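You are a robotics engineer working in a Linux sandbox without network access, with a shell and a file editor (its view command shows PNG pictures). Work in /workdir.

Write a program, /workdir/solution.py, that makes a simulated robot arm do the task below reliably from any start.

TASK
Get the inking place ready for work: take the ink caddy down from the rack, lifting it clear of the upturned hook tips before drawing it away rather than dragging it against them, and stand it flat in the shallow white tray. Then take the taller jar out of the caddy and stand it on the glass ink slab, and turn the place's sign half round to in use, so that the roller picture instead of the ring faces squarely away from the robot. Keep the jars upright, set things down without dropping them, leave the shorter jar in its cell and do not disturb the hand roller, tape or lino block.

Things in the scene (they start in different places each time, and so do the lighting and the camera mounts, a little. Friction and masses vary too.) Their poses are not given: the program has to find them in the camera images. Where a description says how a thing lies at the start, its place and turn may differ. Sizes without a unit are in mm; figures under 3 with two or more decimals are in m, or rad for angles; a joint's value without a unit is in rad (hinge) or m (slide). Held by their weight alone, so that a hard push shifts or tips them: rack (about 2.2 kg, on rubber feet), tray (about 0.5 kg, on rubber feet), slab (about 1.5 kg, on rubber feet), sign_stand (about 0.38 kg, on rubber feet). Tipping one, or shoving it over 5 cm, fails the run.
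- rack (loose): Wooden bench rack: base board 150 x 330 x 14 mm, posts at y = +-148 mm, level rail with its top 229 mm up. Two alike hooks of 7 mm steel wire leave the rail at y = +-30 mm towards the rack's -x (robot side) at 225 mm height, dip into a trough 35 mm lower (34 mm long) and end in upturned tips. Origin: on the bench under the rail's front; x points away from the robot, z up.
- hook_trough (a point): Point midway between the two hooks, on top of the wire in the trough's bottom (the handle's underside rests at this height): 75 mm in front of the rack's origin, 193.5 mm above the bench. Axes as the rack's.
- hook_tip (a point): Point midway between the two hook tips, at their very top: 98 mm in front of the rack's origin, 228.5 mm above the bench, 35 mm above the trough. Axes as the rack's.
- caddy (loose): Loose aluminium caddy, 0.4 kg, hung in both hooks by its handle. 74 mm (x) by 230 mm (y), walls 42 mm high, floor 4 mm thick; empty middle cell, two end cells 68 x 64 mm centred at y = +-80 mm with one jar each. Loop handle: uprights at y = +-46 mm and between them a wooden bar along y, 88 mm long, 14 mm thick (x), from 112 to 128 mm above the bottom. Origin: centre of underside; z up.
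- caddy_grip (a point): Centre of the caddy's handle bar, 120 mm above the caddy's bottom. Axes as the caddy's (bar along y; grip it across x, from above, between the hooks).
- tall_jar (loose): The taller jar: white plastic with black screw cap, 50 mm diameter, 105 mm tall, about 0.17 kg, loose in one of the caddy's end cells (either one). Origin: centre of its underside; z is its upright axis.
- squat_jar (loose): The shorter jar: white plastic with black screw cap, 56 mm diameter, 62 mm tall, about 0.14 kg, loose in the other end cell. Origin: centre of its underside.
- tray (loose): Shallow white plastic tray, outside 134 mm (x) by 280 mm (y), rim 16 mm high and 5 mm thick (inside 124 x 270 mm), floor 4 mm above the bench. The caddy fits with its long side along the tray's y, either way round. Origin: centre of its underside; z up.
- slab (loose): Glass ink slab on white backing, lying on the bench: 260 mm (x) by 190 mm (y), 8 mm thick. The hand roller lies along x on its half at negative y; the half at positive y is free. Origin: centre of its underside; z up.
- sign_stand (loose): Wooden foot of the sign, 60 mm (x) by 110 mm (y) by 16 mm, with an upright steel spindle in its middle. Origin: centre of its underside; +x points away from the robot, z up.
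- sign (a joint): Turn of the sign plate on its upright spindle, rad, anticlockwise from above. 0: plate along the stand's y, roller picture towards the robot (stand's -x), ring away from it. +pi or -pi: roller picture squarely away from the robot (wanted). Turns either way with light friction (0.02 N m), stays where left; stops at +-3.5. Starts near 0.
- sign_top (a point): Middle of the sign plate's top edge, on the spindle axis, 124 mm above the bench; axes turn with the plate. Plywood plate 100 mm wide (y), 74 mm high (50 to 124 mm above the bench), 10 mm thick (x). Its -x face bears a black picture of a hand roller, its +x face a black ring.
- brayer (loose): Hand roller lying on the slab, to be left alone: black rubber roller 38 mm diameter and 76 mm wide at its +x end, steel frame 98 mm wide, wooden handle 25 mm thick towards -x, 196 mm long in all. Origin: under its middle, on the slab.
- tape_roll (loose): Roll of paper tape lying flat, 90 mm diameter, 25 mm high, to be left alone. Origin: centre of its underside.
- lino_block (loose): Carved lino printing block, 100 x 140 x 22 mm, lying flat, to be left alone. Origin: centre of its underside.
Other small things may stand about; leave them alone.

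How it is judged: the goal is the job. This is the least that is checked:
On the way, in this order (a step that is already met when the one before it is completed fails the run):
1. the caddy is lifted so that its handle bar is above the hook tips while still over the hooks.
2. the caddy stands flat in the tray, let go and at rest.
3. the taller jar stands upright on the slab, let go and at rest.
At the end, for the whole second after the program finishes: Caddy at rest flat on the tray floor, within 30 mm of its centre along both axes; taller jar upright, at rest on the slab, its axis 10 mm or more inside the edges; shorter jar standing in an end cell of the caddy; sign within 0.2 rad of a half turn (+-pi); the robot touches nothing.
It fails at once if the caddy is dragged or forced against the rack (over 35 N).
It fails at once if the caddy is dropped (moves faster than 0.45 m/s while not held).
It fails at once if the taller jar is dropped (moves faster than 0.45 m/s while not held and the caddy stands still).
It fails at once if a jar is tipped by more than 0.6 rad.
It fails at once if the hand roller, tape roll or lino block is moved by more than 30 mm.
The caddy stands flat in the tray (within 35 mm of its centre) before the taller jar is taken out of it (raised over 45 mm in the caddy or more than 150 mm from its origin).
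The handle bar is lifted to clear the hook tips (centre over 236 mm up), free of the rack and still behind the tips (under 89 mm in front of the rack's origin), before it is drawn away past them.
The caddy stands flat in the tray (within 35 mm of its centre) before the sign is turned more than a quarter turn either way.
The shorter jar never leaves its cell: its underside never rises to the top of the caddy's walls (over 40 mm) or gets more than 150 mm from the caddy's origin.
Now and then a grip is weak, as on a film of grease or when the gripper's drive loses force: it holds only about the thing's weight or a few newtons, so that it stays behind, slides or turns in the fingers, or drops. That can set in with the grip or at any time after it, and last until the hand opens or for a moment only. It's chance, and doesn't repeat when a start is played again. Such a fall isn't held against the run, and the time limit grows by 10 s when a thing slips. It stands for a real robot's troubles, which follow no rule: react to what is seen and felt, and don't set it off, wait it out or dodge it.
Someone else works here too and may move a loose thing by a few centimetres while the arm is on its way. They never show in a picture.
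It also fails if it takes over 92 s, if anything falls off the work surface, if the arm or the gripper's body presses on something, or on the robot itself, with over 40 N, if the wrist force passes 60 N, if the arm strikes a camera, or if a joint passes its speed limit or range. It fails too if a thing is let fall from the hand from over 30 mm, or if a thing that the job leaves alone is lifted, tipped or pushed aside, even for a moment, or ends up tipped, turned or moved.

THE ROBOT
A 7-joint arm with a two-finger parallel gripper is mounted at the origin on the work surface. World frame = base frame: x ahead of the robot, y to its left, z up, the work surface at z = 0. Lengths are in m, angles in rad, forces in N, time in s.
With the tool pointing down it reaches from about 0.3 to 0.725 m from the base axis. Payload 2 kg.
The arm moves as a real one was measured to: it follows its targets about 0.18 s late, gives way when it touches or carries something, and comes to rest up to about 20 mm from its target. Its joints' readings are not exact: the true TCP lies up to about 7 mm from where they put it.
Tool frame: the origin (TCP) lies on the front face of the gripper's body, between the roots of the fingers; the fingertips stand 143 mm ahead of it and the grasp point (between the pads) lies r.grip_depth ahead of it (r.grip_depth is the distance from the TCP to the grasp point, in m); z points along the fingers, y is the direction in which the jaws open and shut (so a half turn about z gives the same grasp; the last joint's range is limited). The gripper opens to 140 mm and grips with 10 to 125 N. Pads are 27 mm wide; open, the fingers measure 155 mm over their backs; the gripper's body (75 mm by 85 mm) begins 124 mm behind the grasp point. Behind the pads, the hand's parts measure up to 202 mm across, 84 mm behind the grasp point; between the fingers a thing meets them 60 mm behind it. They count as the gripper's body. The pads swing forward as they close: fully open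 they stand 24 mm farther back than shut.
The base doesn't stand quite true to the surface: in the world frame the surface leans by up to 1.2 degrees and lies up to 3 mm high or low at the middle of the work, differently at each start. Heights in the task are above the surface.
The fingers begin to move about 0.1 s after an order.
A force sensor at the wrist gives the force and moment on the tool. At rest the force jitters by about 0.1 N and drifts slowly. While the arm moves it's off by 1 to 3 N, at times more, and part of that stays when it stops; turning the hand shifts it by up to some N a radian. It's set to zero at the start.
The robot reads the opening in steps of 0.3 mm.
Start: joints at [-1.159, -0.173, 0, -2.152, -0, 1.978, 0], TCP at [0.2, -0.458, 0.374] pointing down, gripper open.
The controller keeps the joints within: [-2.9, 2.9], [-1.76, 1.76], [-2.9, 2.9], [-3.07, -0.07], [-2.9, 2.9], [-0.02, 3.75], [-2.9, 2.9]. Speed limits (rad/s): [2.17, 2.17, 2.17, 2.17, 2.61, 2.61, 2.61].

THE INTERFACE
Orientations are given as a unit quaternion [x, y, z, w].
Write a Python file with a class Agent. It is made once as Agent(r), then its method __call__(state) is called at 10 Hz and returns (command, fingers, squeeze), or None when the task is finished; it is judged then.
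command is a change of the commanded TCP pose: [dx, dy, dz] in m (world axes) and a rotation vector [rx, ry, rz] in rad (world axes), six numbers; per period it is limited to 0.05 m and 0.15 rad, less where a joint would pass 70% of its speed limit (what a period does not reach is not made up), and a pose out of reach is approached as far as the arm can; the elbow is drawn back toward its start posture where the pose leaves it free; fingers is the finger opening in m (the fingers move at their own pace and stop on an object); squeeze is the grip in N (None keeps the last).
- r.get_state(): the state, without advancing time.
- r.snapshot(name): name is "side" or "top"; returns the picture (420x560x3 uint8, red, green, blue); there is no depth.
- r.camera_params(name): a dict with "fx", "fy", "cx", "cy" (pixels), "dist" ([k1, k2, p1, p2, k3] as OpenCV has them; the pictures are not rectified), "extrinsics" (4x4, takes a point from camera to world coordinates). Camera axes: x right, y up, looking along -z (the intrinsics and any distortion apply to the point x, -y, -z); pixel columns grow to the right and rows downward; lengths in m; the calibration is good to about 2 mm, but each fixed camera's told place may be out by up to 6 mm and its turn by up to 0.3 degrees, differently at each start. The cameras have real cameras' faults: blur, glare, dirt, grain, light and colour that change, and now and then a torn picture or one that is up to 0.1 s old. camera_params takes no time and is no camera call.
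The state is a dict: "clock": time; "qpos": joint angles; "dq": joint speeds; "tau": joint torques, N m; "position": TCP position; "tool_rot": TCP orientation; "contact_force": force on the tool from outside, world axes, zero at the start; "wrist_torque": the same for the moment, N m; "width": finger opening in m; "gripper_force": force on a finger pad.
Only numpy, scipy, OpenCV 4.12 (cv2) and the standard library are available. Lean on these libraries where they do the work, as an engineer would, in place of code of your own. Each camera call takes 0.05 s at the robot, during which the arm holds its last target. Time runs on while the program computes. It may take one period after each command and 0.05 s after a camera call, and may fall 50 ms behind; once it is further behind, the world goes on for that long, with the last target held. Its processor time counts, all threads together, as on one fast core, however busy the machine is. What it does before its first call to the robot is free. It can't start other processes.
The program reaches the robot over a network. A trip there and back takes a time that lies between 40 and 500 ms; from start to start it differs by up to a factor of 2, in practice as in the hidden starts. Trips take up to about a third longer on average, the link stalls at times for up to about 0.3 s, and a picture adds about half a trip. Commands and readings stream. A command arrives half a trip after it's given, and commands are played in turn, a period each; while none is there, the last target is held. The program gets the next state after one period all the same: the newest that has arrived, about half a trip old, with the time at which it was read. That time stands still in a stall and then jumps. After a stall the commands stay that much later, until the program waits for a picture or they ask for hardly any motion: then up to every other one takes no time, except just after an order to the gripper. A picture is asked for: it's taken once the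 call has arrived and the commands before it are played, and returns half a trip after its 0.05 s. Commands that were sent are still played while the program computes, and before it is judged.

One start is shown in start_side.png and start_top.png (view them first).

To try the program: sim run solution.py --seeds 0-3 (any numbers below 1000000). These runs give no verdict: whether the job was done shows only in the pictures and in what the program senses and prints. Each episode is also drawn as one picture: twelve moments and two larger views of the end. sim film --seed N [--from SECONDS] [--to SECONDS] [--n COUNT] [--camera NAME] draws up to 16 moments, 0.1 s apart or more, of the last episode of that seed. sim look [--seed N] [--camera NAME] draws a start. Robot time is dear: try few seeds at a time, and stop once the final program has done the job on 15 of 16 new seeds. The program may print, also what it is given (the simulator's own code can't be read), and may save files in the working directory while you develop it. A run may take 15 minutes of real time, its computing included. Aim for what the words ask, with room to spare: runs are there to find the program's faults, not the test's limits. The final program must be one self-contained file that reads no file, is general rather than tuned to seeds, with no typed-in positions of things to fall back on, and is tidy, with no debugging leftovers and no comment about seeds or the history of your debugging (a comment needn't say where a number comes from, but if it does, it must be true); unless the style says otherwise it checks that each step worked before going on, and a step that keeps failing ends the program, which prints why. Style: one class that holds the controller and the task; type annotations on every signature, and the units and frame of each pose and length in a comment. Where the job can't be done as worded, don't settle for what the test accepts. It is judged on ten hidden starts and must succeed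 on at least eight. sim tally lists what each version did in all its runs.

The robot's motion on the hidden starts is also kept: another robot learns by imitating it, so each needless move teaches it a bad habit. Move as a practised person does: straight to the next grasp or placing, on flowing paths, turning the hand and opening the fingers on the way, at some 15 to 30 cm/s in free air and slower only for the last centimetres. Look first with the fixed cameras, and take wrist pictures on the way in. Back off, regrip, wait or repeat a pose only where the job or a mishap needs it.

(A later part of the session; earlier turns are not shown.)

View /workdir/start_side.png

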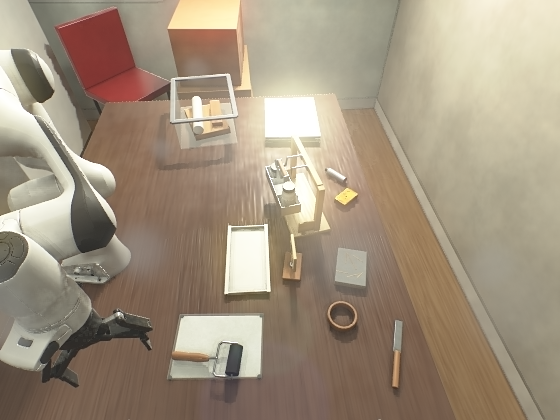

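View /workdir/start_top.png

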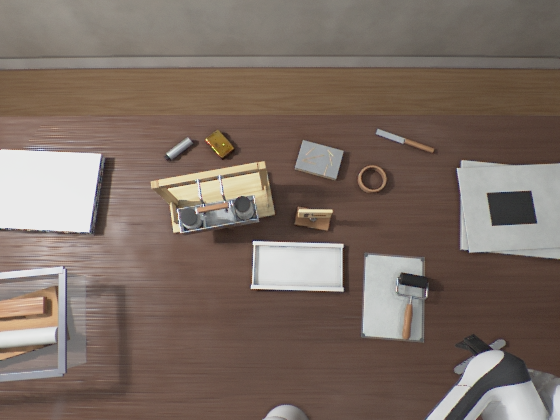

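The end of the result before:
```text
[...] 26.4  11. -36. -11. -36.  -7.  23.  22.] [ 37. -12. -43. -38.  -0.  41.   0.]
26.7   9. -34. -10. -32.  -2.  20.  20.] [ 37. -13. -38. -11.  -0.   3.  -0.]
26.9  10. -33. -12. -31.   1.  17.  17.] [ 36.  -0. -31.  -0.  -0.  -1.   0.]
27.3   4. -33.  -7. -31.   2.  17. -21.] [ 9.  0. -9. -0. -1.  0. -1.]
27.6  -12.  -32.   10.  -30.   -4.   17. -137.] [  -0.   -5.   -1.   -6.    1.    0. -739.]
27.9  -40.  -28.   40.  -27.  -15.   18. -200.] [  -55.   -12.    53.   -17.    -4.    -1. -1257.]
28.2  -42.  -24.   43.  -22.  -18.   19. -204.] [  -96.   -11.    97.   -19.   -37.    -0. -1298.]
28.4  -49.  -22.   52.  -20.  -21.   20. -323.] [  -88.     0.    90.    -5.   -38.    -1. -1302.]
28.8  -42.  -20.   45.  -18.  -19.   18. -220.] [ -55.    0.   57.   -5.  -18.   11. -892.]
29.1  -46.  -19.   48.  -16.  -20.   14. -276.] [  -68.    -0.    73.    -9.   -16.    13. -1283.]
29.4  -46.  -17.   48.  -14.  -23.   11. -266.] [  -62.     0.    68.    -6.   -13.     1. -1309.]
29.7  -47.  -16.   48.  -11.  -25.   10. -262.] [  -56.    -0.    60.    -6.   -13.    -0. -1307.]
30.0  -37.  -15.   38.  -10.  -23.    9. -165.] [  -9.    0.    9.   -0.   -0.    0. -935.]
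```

```bash
cd /workdir/dev; cat > t9.py <<'E'
from t7 import *
from scipy.optimize import least_squares
def prep(f):
    d=pickle.load(open('/workdir/data/r_%s.pkl'%f,'rb'));L=d['log'][:-1]
    p,r,_=fk(Q0);r=R.from_matrix(r);C=[]
    for l in L:
        c=l['out'][0];p=p+c[:3];r=R.from_rotvec(c[3:])*r;C.append((p,r))
    return L,C
def sim(x,L,C,lag):
    # joints: play operator + first-order lag, driven by the commanded pose
    dl,bias,T,comp=x[:7]*1e-3,x[7:14]*1e-3,x[14:21]*.01,x[21:28]*1e-3
    E=[]
    for i in range(6,len(L)):
        s=L[i]['st']
        if max(np.diff([l['st']['clock'] for l in L[i-6:i+1]]))>.13 or min(np.diff([l['st']['clock'] for l in L[i-6:i+1]]))<.07: continue
        J=fk(s['qpos'])[2];k=int(lag);a=lag-k
        p=C[i-k][0]*(1-a)+C[i-k-1][0]*a
        ri=R.from_quat(s['tool_rot']).inv();w=(C[i-k][1]*ri).as_rotvec()*(1-a)+(C[i-k-1][1]*ri).as_rotvec()*a
        ld=J[:3].T@np.array([0,0,(-7 if s['gripper_force']>50 else 0)])
        E.append((np.r_[p-s['position'],w],np.c_[J*np.tanh(s['dq']/.015),J[:,[1,3,5]],J*s['dq'],-(J*ld)[:,[1,3]]],s['dq']))
    return E
W=np.array([1,1,1,.3,.3,.3])
for f in sys.argv[1:]:
    L,C=prep(f)
    for lag in(2.5,3.5):
        E=[e for e in sim(np.zeros(28),L,C,lag) if np.abs(e[2][[1,3,5]]).min()>.015 and np.abs(e[2]).max()<.6]
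        A=np.vstack([e[1]*W[:,None] for e in E]);b=np.concatenate([e[0]*W for e in E])
        x=np.linalg.lstsq(A,b,rcond=None)[0];print(f,lag,len(E),x[:7]*1e3,x[7:10]*1e3,x[10:17]*1e3,x[17:]*1e4,(A@x-b).reshape(-1,6).std(0)*1e4)
E
python3 t9.py 358975 362755
```

```text
358975 2.5 61 [12. -5.  9.  3. 17.  7. 24.] [-25.  -7.  -5.] [ 67. 196. 108. 188.  94. 186. 126.] [25. 49.] [23. 31. 60. 29. 20. 24.]
358975 3.5 61 [ 7. -4.  5.  3. 15.  8. 22.] [-21.  -4.  -5.] [ -8. 105.  30.  95.  13.  92.  24.] [26. 48.] [18. 20. 38. 28. 17. 22.]
362755 2.5 68 [ 7. -3.  8.  3. 20.  7. 22.] [-20.  -6.  -3.] [129. 198. 151. 198.  72. 201. 171.] [38. 29.] [39. 41. 67. 28. 30. 31.]
362755 3.5 68 [ 5. -2.  6.  4. 19.  7. 20.] [-19.  -4.  -4.] [ 35. 114.  58. 110. -13. 118.  66.] [31. 35.] [27. 20. 39. 27. 25. 29.]
```

```bash
cd /workdir; python3 - <<'E'
s=open('solution.py').read()
head,rest=s.split('class Agent:')
def rep(t,a,b):
    assert t.count(a)==1,a
    return t.replace(a,b)
a=head.index('# Sizes of the things');b=head.index('CAMERAS = ')
head=head[:a]+'''# Sizes of the things, each in its own frame.
HANGING = np.array([-0.075, 0.0, 0.0815])  # origin of the hung caddy in the rack's frame
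HOOK_TOP = 0.229
CADDY_TOP = 0.128
CELL_Y = 0.080
FLOOR = 0.004  # of the caddy and of the tray
JAR_HEIGHT = 0.105
SIGN_TOP = 0.124
JAR_SPOT = np.array([-0.025, 0.048, 0.008])  # on the slab's free half, in the slab's frame
JARS = ("tall", "squat")

# Grips: height of the grasp point above the thing's origin, and the thing's thickness there.
CADDY_GRIP, BAR_SIZE = 0.115, 0.014
JAR_GRIP, JAR_SIZE = 0.070, 0.050
SIGN_GRIP, PLATE_SIZE = 0.102, 0.010
NARROW, WIDE = 0.045, 0.078  # finger openings for the bar and plate, and for the jar
WEIGHTS = {"caddy": 7.0, "tall": 1.7}
SIGN_PRESS = 6.0  # downward force that keeps the sign's foot from turning with the plate

# Motion.
FAST, CAREFUL, TOUCH = 0.28, 0.10, 0.03  # m/s: in free air, beside things, at contact
ACCELERATION = 0.5  # m/s^2
TURN_RADIUS = 0.21  # m of path that one rad of hand turn counts as
TIP = 0.019  # fingertips beyond the grasp point
GAP = 0.028  # height kept over things when passing or hovering
UNHOOK_LIFT = 0.050  # the bar clears the tips at 35 mm, the walls meet the hooks at 63 mm
FREE_X, DRAWN_X = -0.142, -0.168  # caddy's x in the rack's frame: just past the hooks, well past
TRIES = 4
SURE = 0.42  # least edge score, out of 1, for a thing to count as seen

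# The arm. Modified Denavit-Hartenberg rows: a (m), d (m), alpha (quarter turns).
LINKS = ((0, .333, 0), (0, 0, -1), (0, .316, 1), (.0825, 0, 1), (-.0825, .384, -1), (0, 0, 1),
         (.088, 0, 1))
STICTION = np.array([.007, .009, .007, .010, .013, .015, .020])  # rad that each joint trails by
COMPLIANCE = 0.0035  # rad per N m that a joint gives way
ELBOW_RETURN = 0.09  # share per period by which the robot's controller pulls joint 3 to zero
WRIST_RANGE = 2.75  # usable travel of joint 7 either way

'''+head[b:]
head=rep(head,'''             (-.06, 0, -.154, -.142, 0, .06)],''','''             (-.06, 0, -.154, -.142, 0, .06), (-.102, 0, .027, .033, .222, HOOK_TOP),
             (-.102, 0, -.033, -.027, .222, HOOK_TOP)],''')
head=rep(head,'by which a thing hides others, in its own frame.','that block the view or the way, each in its thing\'s frame.')
head=rep(head,'def nearest_on(','''def joint_frames(angles: Array) -> Array:
    """4x4 world frames of the seven joints."""
    frame, frames = np.eye(4), []
    for angle, (a, d, alpha) in zip(angles, LINKS):
        c, s, ca, sa = np.cos(angle), np.sin(angle), 1 - abs(alpha), alpha
        frame = frame @ [[c, -s, 0, a], [s * ca, c * ca, -sa, -sa * d], [s * sa, c * sa, ca, ca * d],
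                         [0, 0, 0, 1]]
        frames.append(frame)
    return np.array(frames)


def jacobian(angles: Array, point: Array) -> Array:
    """Twist about a world point per rad of each joint."""
    frames = joint_frames(angles)
    axes = frames[:, :3, 2]
    return np.c_[np.cross(axes, point - frames[:, :3, 3]), axes].T


def top_points(scene: Scene) -> Array:
    """Bench points spread over the tops of the things' boxes."""
    points = []
    for name in SOLIDS.keys() & scene.keys():
        for x0, x1, y0, y1, _, top in SOLIDS[name]:
            x, y = np.meshgrid(*(np.linspace(a, b, int((b - a) / 0.025) + 2) for a, b in ((x0, x1), (y0, y1))))
            local = np.c_[x.ravel(), y.ravel(), np.full(x.size, top)]
            points.append(local @ spin(scene[name][3]).T + scene[name][:3])
    return np.vstack(points)


def nearest_on(''')
head=rep(head,'def trajectory(start: Array, legs: Sequence[tuple[Array, float, float]], arrival: float)','def trajectory(start: Array, legs: Sequence[Leg], arrival: float)')
head=rep(head,'''    """One hand pose per period along straight legs with rounded corners.

    A leg is (end pose, top speed in m/s, rounding of the corner at its end in m). The last
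    centimetres are slowed towards the `arrival` speed (m/s).
    """''','''    """One hand pose per period along legs, slowing to `arrival` (m/s) in the last centimetres."""''')
head=rep(head,'Steps = Gen','Leg = tuple[Array, float, float]  # end pose, top speed (m/s), rounding of the corner there (m)\nSteps = Gen')
perc=rest[rest.index('    # ---------------------------------------------------------------------------- perception'):rest.index('    def note(')]
perc=rep(perc,'''        frame, joints = np.linalg.inv(self.bench), []
        for angle, (a, d, alpha) in zip(view["state"]["qpos"], LINKS):
            link = np.eye(4)
            link[:3, :3] = Rotation.from_euler("XZ", [alpha * np.pi / 2, angle]).as_matrix()
            link[:3, 3] = [a, 0, 0] + d * link[:3, 2]
            frame = frame @ link
            joints.append(frame)
''','''        joints = np.linalg.inv(self.bench) @ joint_frames(view["state"]["qpos"])
''')
perc=rep(perc,'''        self.recent.extend([self.target] * 2 * len(views))
''','''        self.recent.extend([self.target] * 2 * len(views))
        self.follow_load()
''')
body='''class Agent:
    """Looks, plans and steers the arm; the task is a generator that advances once a period."""

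    def __init__(self, r: Any) -> None:
        self.r = r
        self.cameras = [r.camera_params(name) for name in CAMERAS]
        self.undistort = [cv2.initUndistortRectifyMap(pinhole(c), np.asarray(c["dist"], float), None,
                                                      pinhole(c), (560, 420), cv2.CV_32FC1)
                          for c in self.cameras]
        self.calibration = np.zeros((3, 6))  # twists of the top camera, the side camera, the bench
        self.bench = np.eye(4)  # bench frame to world frame
        self.hand_error = np.zeros(6)  # twist from the hand as read to the hand as seen
        self.scene: Scene = {}  # pose of each thing
        self.views: list[View] = []  # pictures taken since the hand last moved
        self.held: Scene = {}  # what the hand carries, as poses in the hand's frame
        self.state: dict[str, Any] = {}
        self.target = np.zeros(4)  # hand pose wanted now
        self.recent: deque[Array] = deque(maxlen=7)  # targets that the arm may still be passing
        self.trim = np.zeros(6)  # twist added to the target, integrated from the deviation
        self.trimming = True
        self.drag = np.zeros(7)  # side, -1 to 1, on which each joint's stiction was last taken up
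        self.load = 0.0  # weight that the arm is to bear; negative to press down
        self.sent = np.zeros(3), Rotation.identity()  # commanded TCP pose, world frame
        self.opening, self.squeeze = 0.14, 40.0
        self.task = self.run()

    def __call__(self, state: dict[str, Any]) -> tuple[Array, float, float] | None:
        self.state = state
        try:
            next(self.task)
        except StopIteration:
            return None
        except RuntimeError as reason:
            print(f"Stopped: {reason}")
            return None
        return self.command(), self.opening, self.squeeze

    def note(self, *what: Any) -> None:
        pass

    # ---------------------------------------------------------------------------- controller

    def tool(self, state: dict[str, Any]) -> tuple[Array, Array]:
        """Grasp point and tool rotation matrix in the bench frame, as the joints give them."""
        rotation = self.bench[:3, :3].T @ Rotation.from_quat(state["tool_rot"]).as_matrix()
        tcp = (state["position"] - self.bench[:3, 3]) @ self.bench[:3, :3]
        return tcp + self.r.grip_depth * rotation[:, 2], rotation

    def hand(self) -> Array:
        """Present hand pose."""
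        point, rotation = self.tool(self.state)
        yaw = np.arctan2(-rotation[1, 1], -rotation[0, 1])
        turns = round((self.target[3] - yaw) / (2 * np.pi))
        return np.r_[point + self.hand_error[:3], yaw + 2 * np.pi * turns]

    def force(self) -> Array:
        """Force on the hand from outside, world axes."""
        return np.array(self.state["contact_force"])

    def still(self) -> bool:
        """Whether the hand has all but stopped."""
        twist = jacobian(self.state["qpos"], self.state["position"]) @ self.state["dq"]
        return np.linalg.norm(twist[:3]) < 0.05

    def deviation(self) -> Array:
        """Twist from the hand to the nearest place on the path that it is following."""
        hand, recent = self.hand(), np.array(self.recent)
        lean = np.cross(self.tool(self.state)[1][:, 2], -UP)
        yaw = np.clip(hand[3], recent[:, 3].min(), recent[:, 3].max())
        return np.r_[nearest_on(recent[:, :3], hand[:3]) - hand[:3], lean[:2], yaw - hand[3]]

    def allowance(self, motion: Array) -> Array:
        """Twist by which the command must lead the hand, for stiction and load, in this motion."""
        angles = self.state["qpos"]
        arm = jacobian(angles, self.tool(self.state)[0])
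        inverse = np.linalg.pinv(arm)
        elbow = (np.eye(7) - inverse @ arm)[:, 2] * -ELBOW_RETURN * angles[2]
        self.drag = (self.drag + (inverse @ motion + elbow) / 0.005).clip(-1, 1)
        return arm @ (STICTION * self.drag + COMPLIANCE * self.load * arm[2])

    def command(self) -> Array:
        """Change of the commanded TCP pose (world axes) that brings the hand to its target."""
        step = self.target - self.recent[-1]
        self.recent.append(self.target)
        trim = self.trim
        if self.trimming:
            speed = np.linalg.norm(self.recent[-1][:3] - self.recent[0][:3]) / (6 * PERIOD)
            limit = np.repeat([0.025, 0.06], 3)
            trim = (trim + 0.13 / (1 + (speed / 0.15) ** 2) * self.deviation()).clip(-limit, limit)
        lead = trim + self.allowance(np.r_[step[:3], 0, 0, step[3]] + trim - self.trim)
        self.trim = trim
        rotation = (Rotation.from_matrix(self.bench[:3, :3]) * Rotation.from_rotvec(lead[3:])
                    * Rotation.from_euler("xz", [np.pi, self.target[3] - np.pi / 2]))
        point = self.target[:3] + lead[:3] - self.hand_error[:3]
        tcp = self.bench[:3] @ np.r_[point, 1] - rotation.apply(self.r.grip_depth * UP)
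        position, previous = self.sent
        shift, turn = tcp - position, (rotation * previous.inv()).as_rotvec()
        shift *= min(1.0, 0.035 / (np.linalg.norm(shift) + 1e-9))
        turn *= min(1.0, 0.145 / (np.linalg.norm(turn) + 1e-9))
        self.sent = position + shift, Rotation.from_rotvec(turn) * previous
        return np.r_[shift, turn]

    def wait(self, seconds: float, until: Callable[[], bool]) -> Steps:
        """Hold the target; True as soon as `until` is met."""
        for _ in range(round(seconds / PERIOD)):
            if until():
                return True
            yield
        return until()

    def move(self, legs: Sequence[Leg], arrival: float = 0.06, opening: float | None = None,
             stop: Callable[[], bool] = lambda: False) -> Steps:
        """Follow legs, setting the fingers' `opening` on the way; False if `stop` cut it short."""
        self.views = []
        poses = trajectory(self.target, legs, arrival)
        for k, pose in enumerate(poses):
            if stop():
                return False
            if opening is not None and k >= 0.6 * (len(poses) - 1):
                self.opening = opening
            self.target = pose
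            yield
        return True

    def halt(self) -> None:
        """Give up the part of the path that the arm has not reached yet."""
        self.target = self.hand()
        self.recent.extend([self.target] * 7)
        self.follow_load()

    def safe_height(self, poses: Array) -> Array:
        """Least bench height of the grasp point over each pose that keeps hand and load clear."""
        half = self.opening / 2 if not self.held else 0.025
        # Half sizes along and across the jaws, and depth of the underside below the grasp point.
        shapes = [(half + 0.025, 0.030, TIP), (half + 0.050, 0.035, -0.050)]
        if "caddy" in self.held:
            shapes.append((0.055, 0.133, -self.held["caddy"][2]))
        elif self.held:
            shapes.append((0.048, 0.048, -self.held["tall"][2]))
        tops = top_points({name: pose for name, pose in self.scene.items() if name not in self.held})
        heights = []
        for pose in poses:
            x, y, _ = np.abs((tops - pose[:3]) @ spin(pose[3])).T
            heights.append(max(tops[(x < along) & (y < across), 2].max(initial=0.010) + depth
                               for along, across, depth in shapes))
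        return np.array(heights) + GAP

    def route(self, start: Array, goal: Array) -> list[Leg]:
        """Legs that are straight from above and, from the side, a string drawn taut over things."""
        share = np.linspace(0, 1, 41)
        poses = start + share[:, None] * (goal - start)
        need = self.safe_height(poses)
        need[0], need[-1] = max(need[0], start[2]), max(need[-1], goal[2])
        knots = [0]
        while (k := knots[-1]) < len(share) - 1:
            slopes = (need[k + 1:] - need[k]) / (share[k + 1:] - share[k])
            knots.append(k + 1 + np.flatnonzero(slopes > slopes.max() - 1e-6)[-1])
        corners = [at_height(poses[k], need[k]) for k in knots]
        return [(corner, FAST, 0.03) for corner in corners
                if min(np.linalg.norm((corner - end)[:3]) for end in (start, goal)) > 0.008] + [(goal, FAST, 0)]

    def go(self, goal: Array, opening: float | None = None, first: Sequence[Leg] = ()) -> Steps:
        """Travel to a hover pose after some `first` legs; False if the load is lost on the way."""
        if not first and np.linalg.norm((goal - self.target) * [1, 1, 0.5, 0.1]) < 0.02:
            return not self.lost()
        rest = self.force()

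        def struck() -> bool:
            return np.linalg.norm(self.force() - rest) > 16.0

        legs = [*first, *self.route(first[-1][0] if first else self.target, goal)]
        if not (yield from self.move(legs, opening=opening, stop=lambda: self.lost() or struck())):
            self.halt()
            if not self.lost():
                self.note("STRUCK", self.force())
                back = np.r_[0.015 * (self.force() - rest) / np.linalg.norm(self.force() - rest), 0]
                yield from self.move([(self.target + back, CAREFUL, 0)])
                rest, over = self.force(), self.target + [0, 0, 0.03, 0]
                legs = [(over, CAREFUL, 0.01), *self.route(over, goal)]
                if not (yield from self.move(legs, stop=lambda: self.lost() or struck())) and not self.lost():
                    raise RuntimeError("the way is blocked by something that was not seen")
        yield from self.wait(0.5, self.still)
        return not self.lost()

    def legs_down(self, goal: Array, speed: float) -> list[Leg]:
        """Legs from a hover to a pose below it, making up any sideways offset first."""
        aside = np.linalg.norm((goal - self.target) * [1, 1, 0, 0.1]) > 0.006
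        return [(at_height(goal, self.target[2]), FAST, 0.015)] * int(aside) + [(goal, speed, 0)]

    def grasp(self, goal: Array, size: float, squeeze: float) -> Steps:
        """Go down from a hover and close on something `size` thick; True if it is held firmly."""
        hover, opening, rest = self.target, self.opening, self.force()

        def blocked() -> bool:
            return self.force()[2] - rest[2] > 5.0

        def there() -> bool:
            miss = self.hand() - goal
            return np.linalg.norm(miss[:2]) < 0.003 and abs(miss[2]) < 0.006

        yield from self.move(self.legs_down(goal, 0.13), arrival=0.04, stop=blocked)
        yield from self.wait(0.8, lambda: there() or blocked())
        self.note("down", (self.hand() - goal) * 1000, blocked())
        if blocked():
            self.halt()
        else:
            self.trimming, self.squeeze = False, squeeze
            for gap in (0.008, 0.001, -0.006):
                self.opening = size + gap
                yield
            self.opening = 0.0
            firm = yield from self.wait(0.8, lambda: self.state["gripper_force"] > 0.6 * squeeze)
            self.note("grip", (self.hand() - goal) * 1000, self.state["width"] * 1000, self.state["gripper_force"], self.force() - rest)
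            if firm and abs(self.state["width"] - size + 0.002) < 0.005:
                return True
            yield from self.release(opening)
        yield from self.move([(at_height(self.target, hover[2]), 0.15, 0)])
        yield from self.wait(0.5, self.still)
        return False

    def take(self, names: Sequence[str]) -> None:
        """Count these things as carried; the first is the one between the fingers."""
        self.held = {name: relative(self.hand(), self.scene[name]) for name in names}
        self.load, self.trimming = WEIGHTS[names[0]], True

    def follow_load(self) -> None:
        """Bring the poses of the carried things up to date."""
        for name, local in self.held.items():
            self.scene[name] = within(self.hand(), local[:3], local[3])

    def lost(self) -> bool:
        """Whether the fingers have shut through where the load was."""
        return bool(self.held) and self.state["width"] < (0.006 if "caddy" in self.held else 0.030)

    def release(self, opening: float) -> Steps:
        """Open the fingers where the hand is."""
        width = self.state["width"]
        self.opening, self.load, self.held = opening, 0.0, {}
        yield from self.wait(1.0, lambda: self.state["width"] > min(width + 0.004, opening - 0.002))
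        self.trimming = True

    def set_down(self, goal: Array) -> Steps:
        """Lower the load towards a hand pose until it is felt to stand; False if it never does."""
        rest = self.force()

        def support() -> float:
            return self.force()[2] - rest[2]

        def done() -> bool:
            self.trimming = self.trimming and support() < 2.0
            return support() > max(3.0, 0.55 * self.load) or self.lost()

        below = goal - [0, 0, 0.005, 0]
        if (yield from self.move(self.legs_down(below, CAREFUL), arrival=TOUCH, stop=done)):
            yield from self.move([(below - [0, 0, 0.03, 0], TOUCH, 0)], stop=done)
        felt = done() and not self.lost()
        self.note("set down", felt, (self.hand() - goal) * 1000)
        self.target = at_height(self.target, self.hand()[2])
        self.follow_load()
        return felt

'''+perc+'''    def sight_hand(self, views: Sequence[View]) -> None:
        """Measure how far the hand really is from where the joints put it."""
        error = self.hand_error.copy()
        for span in (4.0, 2.5, 1.5, 1.2):
            edges, blocks = [], []
            for view in views:
                point, rotation = self.tool(view["state"])
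                rotation = Rotation.from_rotvec(error[3:]).as_matrix() @ rotation
                point = point + error[:3]
                rows = carried(hand_outline(view["state"]["width"]), rotation,
                               point - self.r.grip_depth * rotation[:, 2])
                edges.append(measure(view, rows[rows[:, 10] == view["camera"]], span))
                blocks.append(leverage(edges[-1], point))
            error += adjust(np.vstack(blocks), edges, np.array([.002, .002, .0005, .002, .002, 1e-6]),
                            error - self.hand_error)
        self.note("hand", error * 1000, [round(float(e["score"].mean()), 2) for e in edges])
        if all(e["score"].mean() > 0.3 for e in edges) and np.linalg.norm(error[:3]) < 0.018:
            self.hand_error = error

    def group(self, name: str, riders: Sequence[str], pose: Array) -> Scene:
        """The scene as it would be with a thing, and the riders on it, moved to a pose."""
        local = {key: relative(self.scene[name], self.scene[key]) for key in (name, *riders)}
        return {**self.scene, **{key: within(pose, p[:3], p[3]) for key, p in local.items()}}

    def joint_outline(self, name: str, parts: Sequence[str]) -> Array:
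        """The outlines of several things as one, in the frame of the named thing."""
        return np.vstack([posed(OUTLINES[part], relative(self.scene[name], self.scene[part]))
                          for part in parts])

    def track(self, views: Sequence[View], name: str, outline: Array, riders: Sequence[str] = (),
              reach: float = 0.07, turn: float = 0.36, heights: Sequence[float] = ()) -> bool:
        """Follow a thing that may have been shifted, or have come to one of some bench `heights`."""
        before = self.scene[name]
        starts = [before] * (not heights)
        for z in heights or before[2:3]:
            starts += candidates(views, outline, at_height(before, z), (reach, reach), turn,
                                 4 if heights else 2)
        spread = (.005, .005, .004 if heights else 1e-6, .05 if turn else 1e-6)
        fits = []
        for start in starts:
            pose = refine(views, outline, start, self.group(name, riders, start), spread)
            scene = self.group(name, riders, pose)
            fits.append((agreement(views, posed(outline, pose), scene) + 0.05 * (start is before), scene))
        score, scene = max(fits, key=lambda fit: fit[0])
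        self.note("track", name, [round(float(f[0]), 2) for f in fits], (scene[name] - before) * 1000)
        if score > SURE:
            self.scene = scene
        return score > SURE

    def inspect(self, see: Callable[[Sequence[View]], bool], what: str) -> Steps:
        """Run `see` on pictures from here; failing that, on new ones with the arm out of the way."""
        if not self.views:
            self.views = self.look()
            if not self.held:
                self.sight_hand(self.views)
        if see(self.views) or see(self.look()):
            return
        yield from self.stand_aside()
        if not any(see(self.look()) for _ in range(2)):
            raise RuntimeError(f"{what} is not to be seen")

    def stand_aside(self) -> Steps:
        """Swing the arm round to where it hides nothing of the place it was at."""
        self.note("ASIDE")
        bearing = np.arctan2(self.target[1], self.target[0]) + 0.6
        yield from self.go(np.r_[spin(bearing)[:2, 0] * 0.38, 0.30, self.target[3] + 0.6])

    def see_rack(self, views: Sequence[View]) -> bool:
        """Follow the rack and the caddy that hangs on it."""
        outline = self.joint_outline("rack", ("rack", "caddy"))
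        return self.track(views, "rack", outline, ("caddy", *JARS)) and self.see_caddy(views)

    def see_caddy(self, views: Sequence[View], **search: Any) -> bool:
        """Follow the caddy by its bar and the caps in it, as its walls do not show in the tray."""
        jars = [jar for jar in JARS if jar == "squat" or self.jar_in_caddy()]
        outline = np.vstack([BAR, *[self.joint_outline("caddy", jars)] * 2])
        return self.track(views, "caddy", outline, jars, **search)

    def see_tray(self, views: Sequence[View]) -> bool:
        """Follow the tray."""
        return self.track(views, "tray", OUTLINES["tray"])

    def see_slab(self, views: Sequence[View]) -> bool:
        """Follow the slab."""
        return self.track(views, "slab", OUTLINES["slab"])

    def see_jar(self, views: Sequence[View], **search: Any) -> bool:
        """Follow the tall jar by itself, and never take the other one for it."""
        before = self.scene["tall"] = self.scene["tall"] * [1, 1, 1, 0]
        seen = self.track(views, "tall", OUTLINES["tall"], turn=0, **search)
        if np.linalg.norm((self.scene["tall"] - self.scene["squat"])[:2]) < 0.04:
            self.scene["tall"], seen = before, False
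        return seen

    def see_sign(self, views: Sequence[View]) -> bool:
        """Follow the sign's foot and the plate's turn on it."""
        seen = self.track(views, "stand", self.joint_outline("stand", ("stand", "sign")), ("sign",))
        return seen and self.fit_sign(views, self.scene["sign"][3], 0.18) > SURE

    def see_turned_sign(self, views: Sequence[View]) -> bool:
        """Measure the foot and the plate each afresh, as the foot may have been dragged round."""
        seen = self.track(views, "stand", OUTLINES["stand"], reach=0.03, turn=1.2)
        return seen and self.fit_sign(views, self.scene["sign"][3], 0.6) > SURE

    def see_lift(self) -> None:
        """Measure how high the carried caddy really is, in case it has slid in the fingers."""
        views, pose = self.look(["side"]), self.scene["caddy"]
        outline, fits = self.joint_outline("caddy", ("caddy", *JARS, *JARS)), []
        for slide in (0.0, 0.008, 0.016, 0.024):
            start = pose - [0, 0, slide, 0]
            fit = refine(views, outline, start, self.group("caddy", JARS, start), (.004, 1e-6, .004, .02))
            score = agreement(views, posed(outline, fit), self.group("caddy", JARS, fit))
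            fits.append((score - 4 * abs(fit[2] - pose[2]), fit))
        score, fit = max(fits, key=lambda option: option[0])
        self.note("lift seen", [round(float(f[0]), 2) for f in fits], (fit - pose) * 1000, relative(self.scene["rack"], fit) * 1000)
        if score > 0.25 and pose[2] - fit[2] > 0.004:
            self.scene = self.group("caddy", JARS, at_height(pose, fit[2]))
            self.take(("caddy", *JARS))

    # ---------------------------------------------------------------------------------- task

    def jar_in_caddy(self) -> bool:
        """Whether the tall jar is in the caddy."""
        return bool(np.all(np.abs(relative(self.scene["caddy"], self.scene["tall"])[:3]) < (.03, .11, .03)))

    def caddy_hangs(self) -> bool:
        """Whether the caddy is up on the hooks."""
        return self.scene["caddy"][2] > 0.05

    def hover(self, name: str) -> Array:
        """Hand pose just clear above the caddy, the tall jar or the sign, ready to go down."""
        pose = self.scene[name].copy()
        top = pose[2] + {"caddy": CADDY_TOP, "tall": JAR_HEIGHT, "sign": SIGN_TOP}[name]
        if name == "caddy" and self.caddy_hangs():
            top = max(top, HOOK_TOP)
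        if name == "tall" and self.jar_in_caddy():
            pose[3], top = self.scene["caddy"][3], self.scene["caddy"][2] + CADDY_TOP
        elif name == "tall":
            pose[3] = self.target[3]
        pose[3] = self.jaw_yaw(pose)
        return at_height(pose, top + TIP + GAP)

    def jaw_yaw(self, pose: Array) -> float:
        """Of the hand yaws along a pose's x axis, the nearest that the wrist can reach."""
        yaws = self.target[3] + half_turn_rest(pose[3] - self.target[3]) + np.array([0, np.pi, -np.pi])
        return next(yaw for yaw in yaws if self.wrist_reaches(pose, yaw))

    @staticmethod
    def wrist_reaches(pose: Array, yaw: float) -> bool:
        """Whether joint 7 can give the hand this bench yaw over a pose."""
        return abs(np.arctan2(pose[1], pose[0]) + np.pi / 2 - yaw) < WRIST_RANGE

    def hand_for(self, name: str, pose: Array) -> Array:
        """Hand pose that puts a carried thing at a pose."""
        hand = relative(self.held[name], np.zeros(4))
        return within(pose, hand[:3], hand[3])

    def recover(self) -> Steps:
        """Find a load again that has slipped out of the fingers; gives False for the step."""
        caddy = "caddy" in self.held
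        print(f"The {'caddy' if caddy else 'jar'} slipped out of the fingers; looking for it.")
        self.halt()
        yield from self.release(NARROW if caddy else WIDE)
        yield from self.stand_aside()
        for _ in range(TRIES):
            views = self.look()
            if (self.see_caddy(views, reach=0.2, turn=0.6, heights=(0.008, HANGING[2], HANGING[2] + 0.035))
                    if caddy else self.see_jar(views, reach=0.25, heights=(0.005,))):
                return False
        raise RuntimeError(f"the fallen {'caddy' if caddy else 'jar'} is not standing anywhere in sight")

    def unhook(self) -> Steps:
        """Lift the gripped caddy clear of the hook tips; gives the legs that draw it away."""
        rack = self.scene["rack"]

        def at(x: float, y: float, lift: float) -> Array:
            return self.hand_for("caddy", within(rack, (x, y, HANGING[2] + lift)))

        x, y = relative(rack, self.scene["caddy"])[:2]
        crowded = self.safe_height(at(DRAWN_X, y, 0)[None])[0] > at(DRAWN_X, y, UNHOOK_LIFT)[2]
        lift = UNHOOK_LIFT + 0.006 * crowded
        x = max(x, HANGING[0])
        for _ in range(TRIES):
            yield from self.move([(at(x, y, lift), CAREFUL, 0)], stop=self.lost)
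            yield from self.wait(0.5, self.still)
            if self.lost():
                return []
            self.see_lift()
            if self.scene["caddy"][2] > HANGING[2] + lift - 0.007:
                break
        else:
            raise RuntimeError("the caddy does not rise clear of the hook tips")
        drawn = at(DRAWN_X, y, lift)
        drawn[2] = max(drawn[2], self.safe_height(drawn[None])[0])
        legs = [(at(FREE_X, y, lift), 0.14, 0.005), (drawn, FAST, 0.025)]
        tray = relative(rack, self.scene["tray"])
        if tray[0] > DRAWN_X:
            beside = at(DRAWN_X, np.clip(tray[1], -0.16, 0.16), lift)
            legs += [(pose, speed, 0.04) for pose, speed, _ in self.route(drawn, beside)]
        return legs

    def tray_goal(self, height: float) -> Array:
        """Hand pose that holds the caddy squarely over the tray's middle at a bench height."""
        pose = at_height(self.scene["tray"], height)
        pose[3] = self.scene["caddy"][3] + half_turn_rest(pose[3] - self.scene["caddy"][3])
        return self.hand_for("caddy", pose)

    def caddy_in_tray(self) -> bool:
        """Whether all four corners of the caddy are inside the tray's rim."""
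        x, y, _, yaw = relative(self.scene["tray"], self.scene["caddy"])
        extent = np.abs(spin(yaw)[:2, :2]) @ (0.037, 0.115) + np.abs((x, y))
        return bool(np.all(extent < (0.061, 0.134))) and not self.caddy_hangs()

    def place_caddy(self) -> Steps:
        """Take the caddy down and stand it in the tray; True once it is seen there."""
        hanging = self.caddy_hangs()
        yield from self.go(self.hover("caddy"), NARROW)
        yield from self.inspect(self.see_rack if hanging else self.see_caddy, "the caddy")
        yield from self.go(self.hover("caddy"))
        goal = at_height(self.hover("caddy"), self.scene["caddy"][2] + CADDY_GRIP)
        if hanging:  # midway between the hooks, wherever along its bar the caddy hangs
            goal[:3] -= spin(self.scene["rack"][3])[:, 1] * relative(self.scene["rack"], goal)[1]
        if not (yield from self.grasp(goal, BAR_SIZE, 70.0)):
            return False
        bar = relative(self.hand(), self.scene["caddy"])  # the jaws have centred and squared it
        self.scene = self.group("caddy", JARS, within(self.hand(), (0, bar[1], bar[2]), bar[3] - half_turn_rest(bar[3])))
        self.take(("caddy", *JARS))
        first = (yield from self.unhook()) if hanging else [(self.target + [0, 0, 0.04, 0], 0.15, 0.02)]
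        for _ in range(TRIES):
            if self.lost() or not (yield from self.go(self.tray_goal(0.016 + GAP), first=first)):
                return (yield from self.recover())
            yield from self.inspect(self.see_tray, "the tray")
            yield from self.go(self.tray_goal(0.016 + GAP))
            felt = yield from self.set_down(self.tray_goal(FLOOR))
            if felt and self.scene["caddy"][2] > FLOOR + 0.008:  # on the rim, or low in the fingers
                self.see_tray(self.look())
            if felt and self.caddy_in_tray() or felt and self.scene["caddy"][2] <= FLOOR + 0.008:
                break
            first, self.trimming = [(self.target + [0, 0, 0.02, 0], CAREFUL, 0.01)], True
        else:
            raise RuntimeError("the caddy does not come to stand in the tray")
        self.scene = self.group("caddy", JARS, at_height(self.scene["caddy"], FLOOR))
        yield from self.release(NARROW)
        yield from self.go(self.hover("tall"), WIDE)
        yield from self.inspect(lambda views: self.see_tray(views) and self.see_caddy(views), "the caddy")
        self.note("caddy in tray", relative(self.scene["tray"], self.scene["caddy"]) * 1000)
        return self.caddy_in_tray()

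    def slab_goal(self, height: float) -> Array:
        """Hand pose that holds the jar at a height over its spot on the slab."""
        spot = within(self.scene["slab"], JAR_SPOT + height * UP)
        return self.hand_for("tall", np.r_[spot[:3], self.scene["tall"][3]])

    def place_jar(self) -> Steps:
        """Take the tall jar and stand it on the slab; True once it is seen there."""
        yield from self.go(self.hover("tall"), WIDE)
        if not self.views:
            yield from self.inspect(self.see_caddy if self.jar_in_caddy() else self.see_jar, "the tall jar")
            yield from self.go(self.hover("tall"))
        goal = at_height(self.hover("tall"), self.scene["tall"][2] + JAR_GRIP)
        if not (yield from self.grasp(goal, JAR_SIZE, 40.0)):
            return False
        self.take(("tall",))
        self.held["tall"][0] = 0  # the jaws have centred it
        first = [(self.target + [0, 0, 0.045, 0], 0.2, 0.001)]
        if not (yield from self.go(self.slab_goal(0.04), first=first)):
            return (yield from self.recover())
        yield from self.inspect(self.see_slab, "the slab")
        yield from self.go(self.slab_goal(0.04))
        if not (yield from self.set_down(self.slab_goal(0))):
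            if self.lost():
                return (yield from self.recover())
            raise RuntimeError("the jar does not come to stand on the slab")
        self.scene["tall"][2] = JAR_SPOT[2]
        yield from self.release(WIDE)
        yield from self.go(self.hover("sign"), NARROW)
        yield from self.inspect(lambda views: self.see_slab(views) and self.see_jar(views), "the tall jar")
        self.note("jar on slab", relative(self.scene["slab"], self.scene["tall"]) * 1000)
        return bool(np.all(np.abs(relative(self.scene["slab"], self.scene["tall"])[:2]) < (0.105, 0.070)))

    def sign_angle(self) -> float:
        """Turn of the plate on its foot, anticlockwise."""
        return self.scene["sign"][3] - self.scene["stand"][3]

    def turn_sign(self) -> Steps:
        """Turn the plate to a half turn on its foot; True once it is seen so."""
        yield from self.go(self.hover("sign"), NARROW)
        yield from self.inspect(self.see_sign, "the sign")
        hover, angle = self.hover("sign"), self.sign_angle()
        ends = [np.copysign(np.pi, angle)] if abs(angle) > 0.6 else [np.pi, -np.pi]
        ways = [(hover[3] + flip, end - angle) for flip in (0, np.pi, -np.pi) for end in ends]
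        hover[3], turn = next((yaw, turn) for yaw, turn in ways
                              if self.wrist_reaches(hover, yaw) and self.wrist_reaches(hover, yaw + turn))
        yield from self.go(hover)
        if not (yield from self.grasp(at_height(hover, SIGN_GRIP), PLATE_SIZE, 25.0)):
            return False
        self.load, goal = -SIGN_PRESS, self.target + [0, 0, 0, turn]
        yield
        yield from self.move([(goal, FAST, 0)])
        yield from self.wait(0.8, lambda: abs(self.hand()[3] - goal[3]) < 0.08)
        self.scene["sign"] = self.scene["sign"] + [0, 0, 0, turn]
        yield from self.release(NARROW)
        yield from self.go(at_height(self.target, hover[2] + 0.02))
        yield from self.inspect(self.see_turned_sign, "the sign")
        self.note("sign", round(self.sign_angle(), 3))
        return abs(abs(self.sign_angle()) - np.pi) < 0.1

    def run(self) -> Steps:
        """The whole job, each step tried again until it is seen to have worked."""
        if not any(self.survey() for _ in range(TRIES)):
            raise RuntimeError("the things could not be made out in the pictures")
        self.note("survey", self.scene, self.calibration * 1000)
        self.halt()
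        self.sent = np.array(self.state["position"]), Rotation.from_quat(self.state["tool_rot"])
        for step, aim in ((self.place_caddy, "stand the caddy in the tray"),
                          (self.place_jar, "stand the tall jar on the slab"),
                          (self.turn_sign, "turn the sign half round")):
            for _ in range(TRIES):
                if (yield from step()):
                    break
                self.note("RETRY")
            else:
                raise RuntimeError(f"could not {aim} in {TRIES} tries")
'''
open('solution.py','w').write(head+body)
E
time bash dev/go.sh 0-3
```

```text
seed 0: ran (32.97 s, 0.72 s of it while the program computed)
  peaks (forces smoothed over 0.04 s; joint_speed as a share of its limit): {'wrist_N': 13.32, 'joint_speed': 0.49}
  printed:
    0.3 jars 1.46 0.25 [ -0.8 -79.9   4.  119.1] [  2.2  79.5   4.  119.1]
    0.3 survey {'tray': [441, -16, 0, -21], 'slab': [438, -396, 0, 33], 'rack': [577, 355, 0, -113], 'stand': [607, 30, 0, -278]} [-0.  -0.   0.4 11.6  4.7  0. ]
    5.1 hand [-2.8 -4.5 -0.2  1.7  0.5  0. ] [0.43, 0.87]
    5.1 track rack [0.76, 0.71, 0.52] [-0.3 -0.2  0.   3.5]
    5.1 track caddy [0.79, 0.74, 0.5] [-0.1  0.3  0.   1. ]
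    6.3 down [ 0.9  2.7  5.8 -4.3] False
    6.8 grip [ 1.7  2.3 -1.8 -5.5] 11.97 68.69391202926636 [0.2 0.1 1.2]
    7.9 lift seen [0.73, 0.72, 0.72, 0.72] [-0.4 -0.  -5.3  5.2] [-69.    6.6 131.2   1.9]
    11.1 track tray [0.97, 0.92, 0.92] [-0.1 -0.3  0.   0.7]
    12.0 set down True [-2.2 -1.3 -2.9 -0.6]
    13.9 hand [-1.  -2.3 -0.2  0.7  1.8  0. ] [0.96, 0.86]
    13.9 track tray [0.97, 0.92, 0.92] [ 0.1  0.1  0.  -1.4]
    13.9 track caddy [0.86, 0.82, 0.67] [-0.1  3.2 -0.  -5.1]
    13.9 caddy in tray [-2.4  1.8  4.  -4.3]
    15.6 down [-2.8 -0.9 -5.4 -2.2] False
    16.1 grip [ 0.5 -1.1 -3.8 -2.1] 48.222 39.84674608514979 [ 0.9 -0.  -1.6]
    19.2 track slab [0.95, 0.9, 0.9] [ 0.2 -0.4 -0.   1.5]
    20.1 set down True [-0.7  1.   0.   2.2]
    23.8 hand [-2.5 -0.6 -0.2  0.1  1.8  0. ] [0.76, 0.76]
    23.8 track slab [0.94, 0.89, 0.89] [-0.2  0.3 -0.  -1.4]
    23.8 track tall [0.63, 0.59, 0.26] [ 0.4  1.  -0.  -0. ]
    23.8 jar on slab [-25.1  49.6   8.  -33.4]
    23.8 track stand [0.84, 0.79, 0.79] [ 0.1  0.3 -0.   6.3]
    25.0 down [ 2.   0.6  1.6 -0.9] False
    25.6 grip [ 5.3  1.5 -6.   1.9] 9.576 27.506606876850128 [ 0.6 -1.  -2.9]
    31.6 hand [-2.  -1.2 -0.2  0.4  2.2  0. ] [0.65, 0.84]
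    31.6 track stand [0.78, 0.79, 0.79] [ -1.7   9.7  -0.  -94.6]
    31.6 sign 3.217
    data/r_358975.pkl
seed 1: ran (41.08 s, 0.88 s of it while the program computed)
  peaks (forces smoothed over 0.04 s; joint_speed as a share of its limit): {'wrist_N': 17.6, 'joint_speed': 0.49}
  printed:
    0.4 jars 1.41 0.18 [  -0.9  -80.4    4.  -183.3] [  -1.    80.3    4.  -183.3]
    0.4 survey {'tray': [415, 71, 0, -58], 'slab': [550, -248, 0, 117], 'rack': [662, 275, 0, 180], 'stand': [706, 17, 0, -451]} [ 0.  -0.  -0.6  2.6 10.5  0. ]
    5.2 hand [-2.9 -1.7  0.   0.8  1.8  0. ] [0.26, 0.69]
    5.2 track rack [0.78, 0.73, 0.73] [ 0.5  0.4 -0.  -4.3]
    5.2 track caddy [0.76, 0.71, 0.27] [-0.2 -0.9 -0.   3.3]
    6.5 down [-0.7 -0.5  3.3 -0.7] False
    7.0 grip [ 2.   0.1 -0.4 -2. ] 11.97 68.77480387687683 [ 0.3 -0.6  2. ]
    8.2 lift seen [0.68, 0.68, 0.68, -0.02] [-3.5 -0.  -1.5  6.2] [-76.9  -0.4 133.4   3.1]
    10.9 track tray [0.98, 0.93, 0.93] [ 0.2 -0.   0.  -0.7]
    11.8 set down True [-8.1 -0.4  1.4  5.8]
    13.9 hand [-2.3  0.7  0.  -0.7  1.6  0. ] [0.97, -0.03]
    13.9 track tray [0.97, 0.92, 0.92] [-0.  -0.2  0.  -0.2]
    13.9 track caddy [0.8, 0.75, 0.75] [-3.7  0.2  0.   3.5]
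    13.9 caddy in tray [-11.8  -0.7   4.    9.6]
    15.6 down [-2.   1.  -1.4  0.2] False
    16.1 grip [ 2.5  0.2  0.7 -0.9] 47.88 39.89860674731062 [ 0.2 -0.9 -0.1]
    19.3 track slab [0.91, 0.86, 0.86] [ 0.3 -1.1  0.  -4.3]
    20.1 set down True [-3.5  2.4  0.2  1.7]
    23.2 hand [-6.5  2.3  0.  -0.3  0.5  0. ] [0.13, 0.39]
    23.2 track slab [0.92, 0.87, 0.87] [-0.6  1.1 -0.   5.1]
    23.2 track tall [0.8, 0.76, 0.75] [-3.9  1.8 -0.  -0. ]
    23.2 jar on slab [ -31.1   52.     8.  -118.3]
    23.2 track stand [0.76, 0.71, 0.71] [  0.4  -1.3  -0.  -11.2]
    25.0 down [ 9.2 -3.4  5.7 -3.5] False
    25.5 grip [ 4.3 -1.3  4.2 -1.2] 9.234000000000002 26.912839114665985 [-0.3 -0.8 -1.9]
    30.9 hand [-6.4  1.3  0.   0.1  0.3  0. ] [-0.0, 0.59]
    30.9 track stand [0.9, 0.86, 0.86] [-2.3  2.4  0.  61. ]
    30.9 sign 2.994
    30.9 RETRY
    30.9 track stand [0.78, 0.73, 0.73] [ 0.   0.3  0.  -2. ]
    32.1 down [-1.8  0.4  4.1  6. ] False
    32.6 grip [ 0.6 -1.3 -9.9  2.6] 9.576 25.64876139163971 [-1.6 -0.6  2.2]
    35.1 hand [-5.7  1.3  0.  -0.   0.4  0. ] [0.1, 0.46]
    35.1 track stand [0.9, 0.85, 0.85] [-5.4  2.5  0.  10.3]
    35.1 sign 3.041
    35.1 RETRY
    35.1 track stand [0.78, 0.73, 0.72] [-0.  -0.  -0.  -4.7]
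    36.4 down [-1.2  0.1  3.1  1.5] False
    36.9 grip [ -0.1  -1.  -10.2  -0.8] 9.576 26.85476303100586 [-0.5 -0.7  0.5]
    39.7 hand [-5.8  1.1 -0.   0.   0.2  0. ] [0.05, 0.43]
    39.7 track stand [0.89, 0.84, 0.85] [-3.   2.4  0.   3.6]
    39.7 sign 3.211
    data/r_362755.pkl
seed 2: ran (34.63 s, 0.79 s of it while the program computed)
  peaks (forces smoothed over 0.04 s; joint_speed as a share of its limit): {'wrist_N': 15.74, 'joint_speed': 0.49}; upsets: ['tray was moved 19 mm at 11.6 s']
  printed:
    0.4 jars 1.49 0.46 [ -3.6  75.9   4.  103.7] [  1.2 -80.9   4.  103.7]
    0.4 survey {'tray': [464, 64, 0, -75], 'slab': [391, -241, 0, 68], 'rack': [667, 210, 0, -90], 'stand': [665, -80, 0, 282]} [ 0.  -0.   0.2  9.7 -1.6 -0. ]
    5.1 hand [-0.8 -4.5 -0.1  1.8  0.6  0. ] [0.47, 0.94]
    5.1 track rack [0.84, 0.79, 0.79] [-0.3  0.1  0.   4. ]
    5.1 track caddy [0.88, 0.83, 0.61] [ 0.4  0.5  0.  -7.4]
    5.9 down [ 2.   4.6 49.3 17.2] True
    6.7 RETRY
    7.0 hand [-0.3 -2.1  0.1  0.9  1.9  0. ] [0.53, 0.77]
    7.0 track rack [0.83, 0.78, 0.78] [-0.1 -0.2  0.   0.2]
    7.0 track caddy [0.88, 0.83, 0.67] [0.  0.  0.  0.9]
    8.3 down [-1.2 -0.8  4.6  2.2] False
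    8.8 grip [ 0.1 -0.9  2.4 -1.1] 11.628000000000002 69.18596372750045 [-0.6 -0.7  2.5]
    10.1 lift seen [0.75, 0.75, 0.11, 0.1] [ 0.6 -0.   0.4 -0.7] [-72.9   4.3 136.4  -2.3]
    12.5 track tray [0.98, 0.92, 0.92] [16.4 -9.2  0.   2.4]
    13.6 set down True [-6.9 -0.3 -0.9  3. ]
    15.7 hand [ 0.7 -0.9  0.2  0.2  4.1  0. ] [0.89, 0.9]
    15.7 track tray [0.99, 0.94, 0.94] [ 0.2 -0.2  0.  -0.9]
    15.7 track caddy [0.82, 0.77, 0.39] [ 2.2 -1.1  0.  -7.4]
    15.7 caddy in tray [-4.7 -1.6  4.  -3.6]
    17.3 down [-1.7 -1.7 -4.3 -5.2] False
    17.8 grip [ 1.2 -0.9 -3.1 -2. ] 47.88 40.05209846258367 [-0.4  0.1 -1.3]
    21.2 track slab [0.92, 0.87, 0.87] [ 0.3 -0.3 -0.   4.7]
    22.1 set down True [-2.4  2.1 -2.   2.9]
    25.5 hand [ 5.9 -0.3  0.1 -0.8  3.1  0. ] [0.34, 0.65]
    25.5 track slab [0.88, 0.83, 0.83] [-0.2 -0.  -0.  -4.5]
    25.5 track tall [0.66, 0.62, 0.29] [ 4.5  5.1 -0.   0. ]
    25.5 jar on slab [-22.4  55.    8.  -68.1]
    25.5 track stand [0.87, 0.82, 0.82] [ 0.1  0.6 -0.  -9.7]
    26.9 down [-1.1 -2.7 -6.  -2.4] False
    27.5 grip [ 3.2 -0.9 -3.8 -1.6] 9.576 27.050350606441498 [-0.1 -0.6 -0.9]
    33.2 hand [ 6.4 -0.7  0.  -0.7  2.4  0. ] [0.4, 0.79]
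    33.2 track stand [0.86, 0.81, 0.79] [-5.6  5.8  0.  34.6]
    33.2 sign 3.097
    data/r_347828.pkl
seed 3: ran (32.48 s, 0.72 s of it while the program computed)
  peaks (forces smoothed over 0.04 s; joint_speed as a share of its limit): {'wrist_N': 11.7, 'joint_speed': 0.5}; upsets: ['tray was moved 25 mm at 3.1 s']
  printed:
    0.3 jars 1.52 0.13 [ -1.2 -81.5   4.  -64.4] [ -2.7  79.4   4.  -64.4]
    0.3 survey {'tray': [416, 109, 0, -49], 'slab': [422, -297, 0, -44], 'rack': [697, 167, 0, 68], 'stand': [545, 35, 0, -172]} [-0.  -0.  -0.6  1.6 -8.1  0. ]
    4.7 hand [-3.5 -4.4 -0.1  2.   0.5  0. ] [0.57, 0.85]
    4.7 track rack [0.81, 0.76, 0.45] [-0.1  0.2 -0.   3.1]
    4.7 track caddy [0.68, 0.6, 0.63] [-0.1 -0.1  0.   0.7]
    6.6 down [ 4.   1.7 -1.1 -7.1] False
    7.1 grip [ 2.5  0.9 -0.1 -4.6] 11.628000000000002 69.20327067375183 [-0.5 -0.6  1.5]
    8.4 lift seen [0.84, 0.83, 0.82, 0.08] [1.9 0.  0.5 4.6] [-73.3  -0.2 142.3   2.8]
    10.9 track tray [0.95, 0.9, 0.9] [-12.   19.5   0.   -5.9]
    12.7 set down True [-5.5 -2.3 -2.7 -6.7]
    14.8 hand [ 1.6 -2.5 -0.   1.2  2.6  0. ] [0.97, 0.4]
    14.8 track tray [0.96, 0.91, 0.91] [-0.2  1.7 -0.   8. ]
    14.8 track caddy [0.68, 0.64, 0.38] [ 2.5 -2.4 -0.   6.7]
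    14.8 caddy in tray [-2.5 -6.6  4.  -8. ]
    16.6 down [-1.9  0.8  2.3  2.3] False
    17.2 grip [ 4.7 -0.   6.6 -0.9] 46.854 40.09940249190663 [-2.8 -1.   2.6]
    20.8 track slab [0.94, 0.89, 0.89] [ 0.1  0.  -0.   0.2]
    21.6 set down True [-2.6  2.4 -0.6  1.6]
    24.6 hand [-2.5 -2.  -0.   1.   3.2  0. ] [0.94, 0.86]
    24.6 track slab [0.93, 0.88, 0.88] [-0.1  0.  -0.  -0.7]
    24.6 track tall [0.76, 0.72, 0.72] [-3.3  5.3 -0.  -0. ]
    24.6 jar on slab [-31.2  55.5   8.   44. ]
    24.6 track stand [0.71, 0.67, 0.21] [-0.9  0.4 -0.   2.9]
    25.6 down [ 2.1 -0.4 -0.1 -0.7] False
    26.1 grip [ 4.4  0.2 -5.   0.7] 9.234000000000002 26.303507387638092 [-0.4  1.2  0.9]
    31.1 hand [-2.6 -2.7  0.1  1.4  5.3  0. ] [0.86, 0.88]
    31.1 track stand [0.67, 0.62, 0.47] [-0.3  0.1 -0.   8.5]
    31.1 sign 3.089
    data/r_339436.pkl
seed 0 drawn, picture: /workdir/pics/film_23_0.png
seed 1 drawn, picture: /workdir/pics/film_23_1.png
seed 2 drawn, picture: /workdir/pics/film_23_2.png
seed 3 drawn, picture: /workdir/pics/film_23_3.png
4 run

real	1m32.107s
user	0m0.051s
sys	0m0.020s
```

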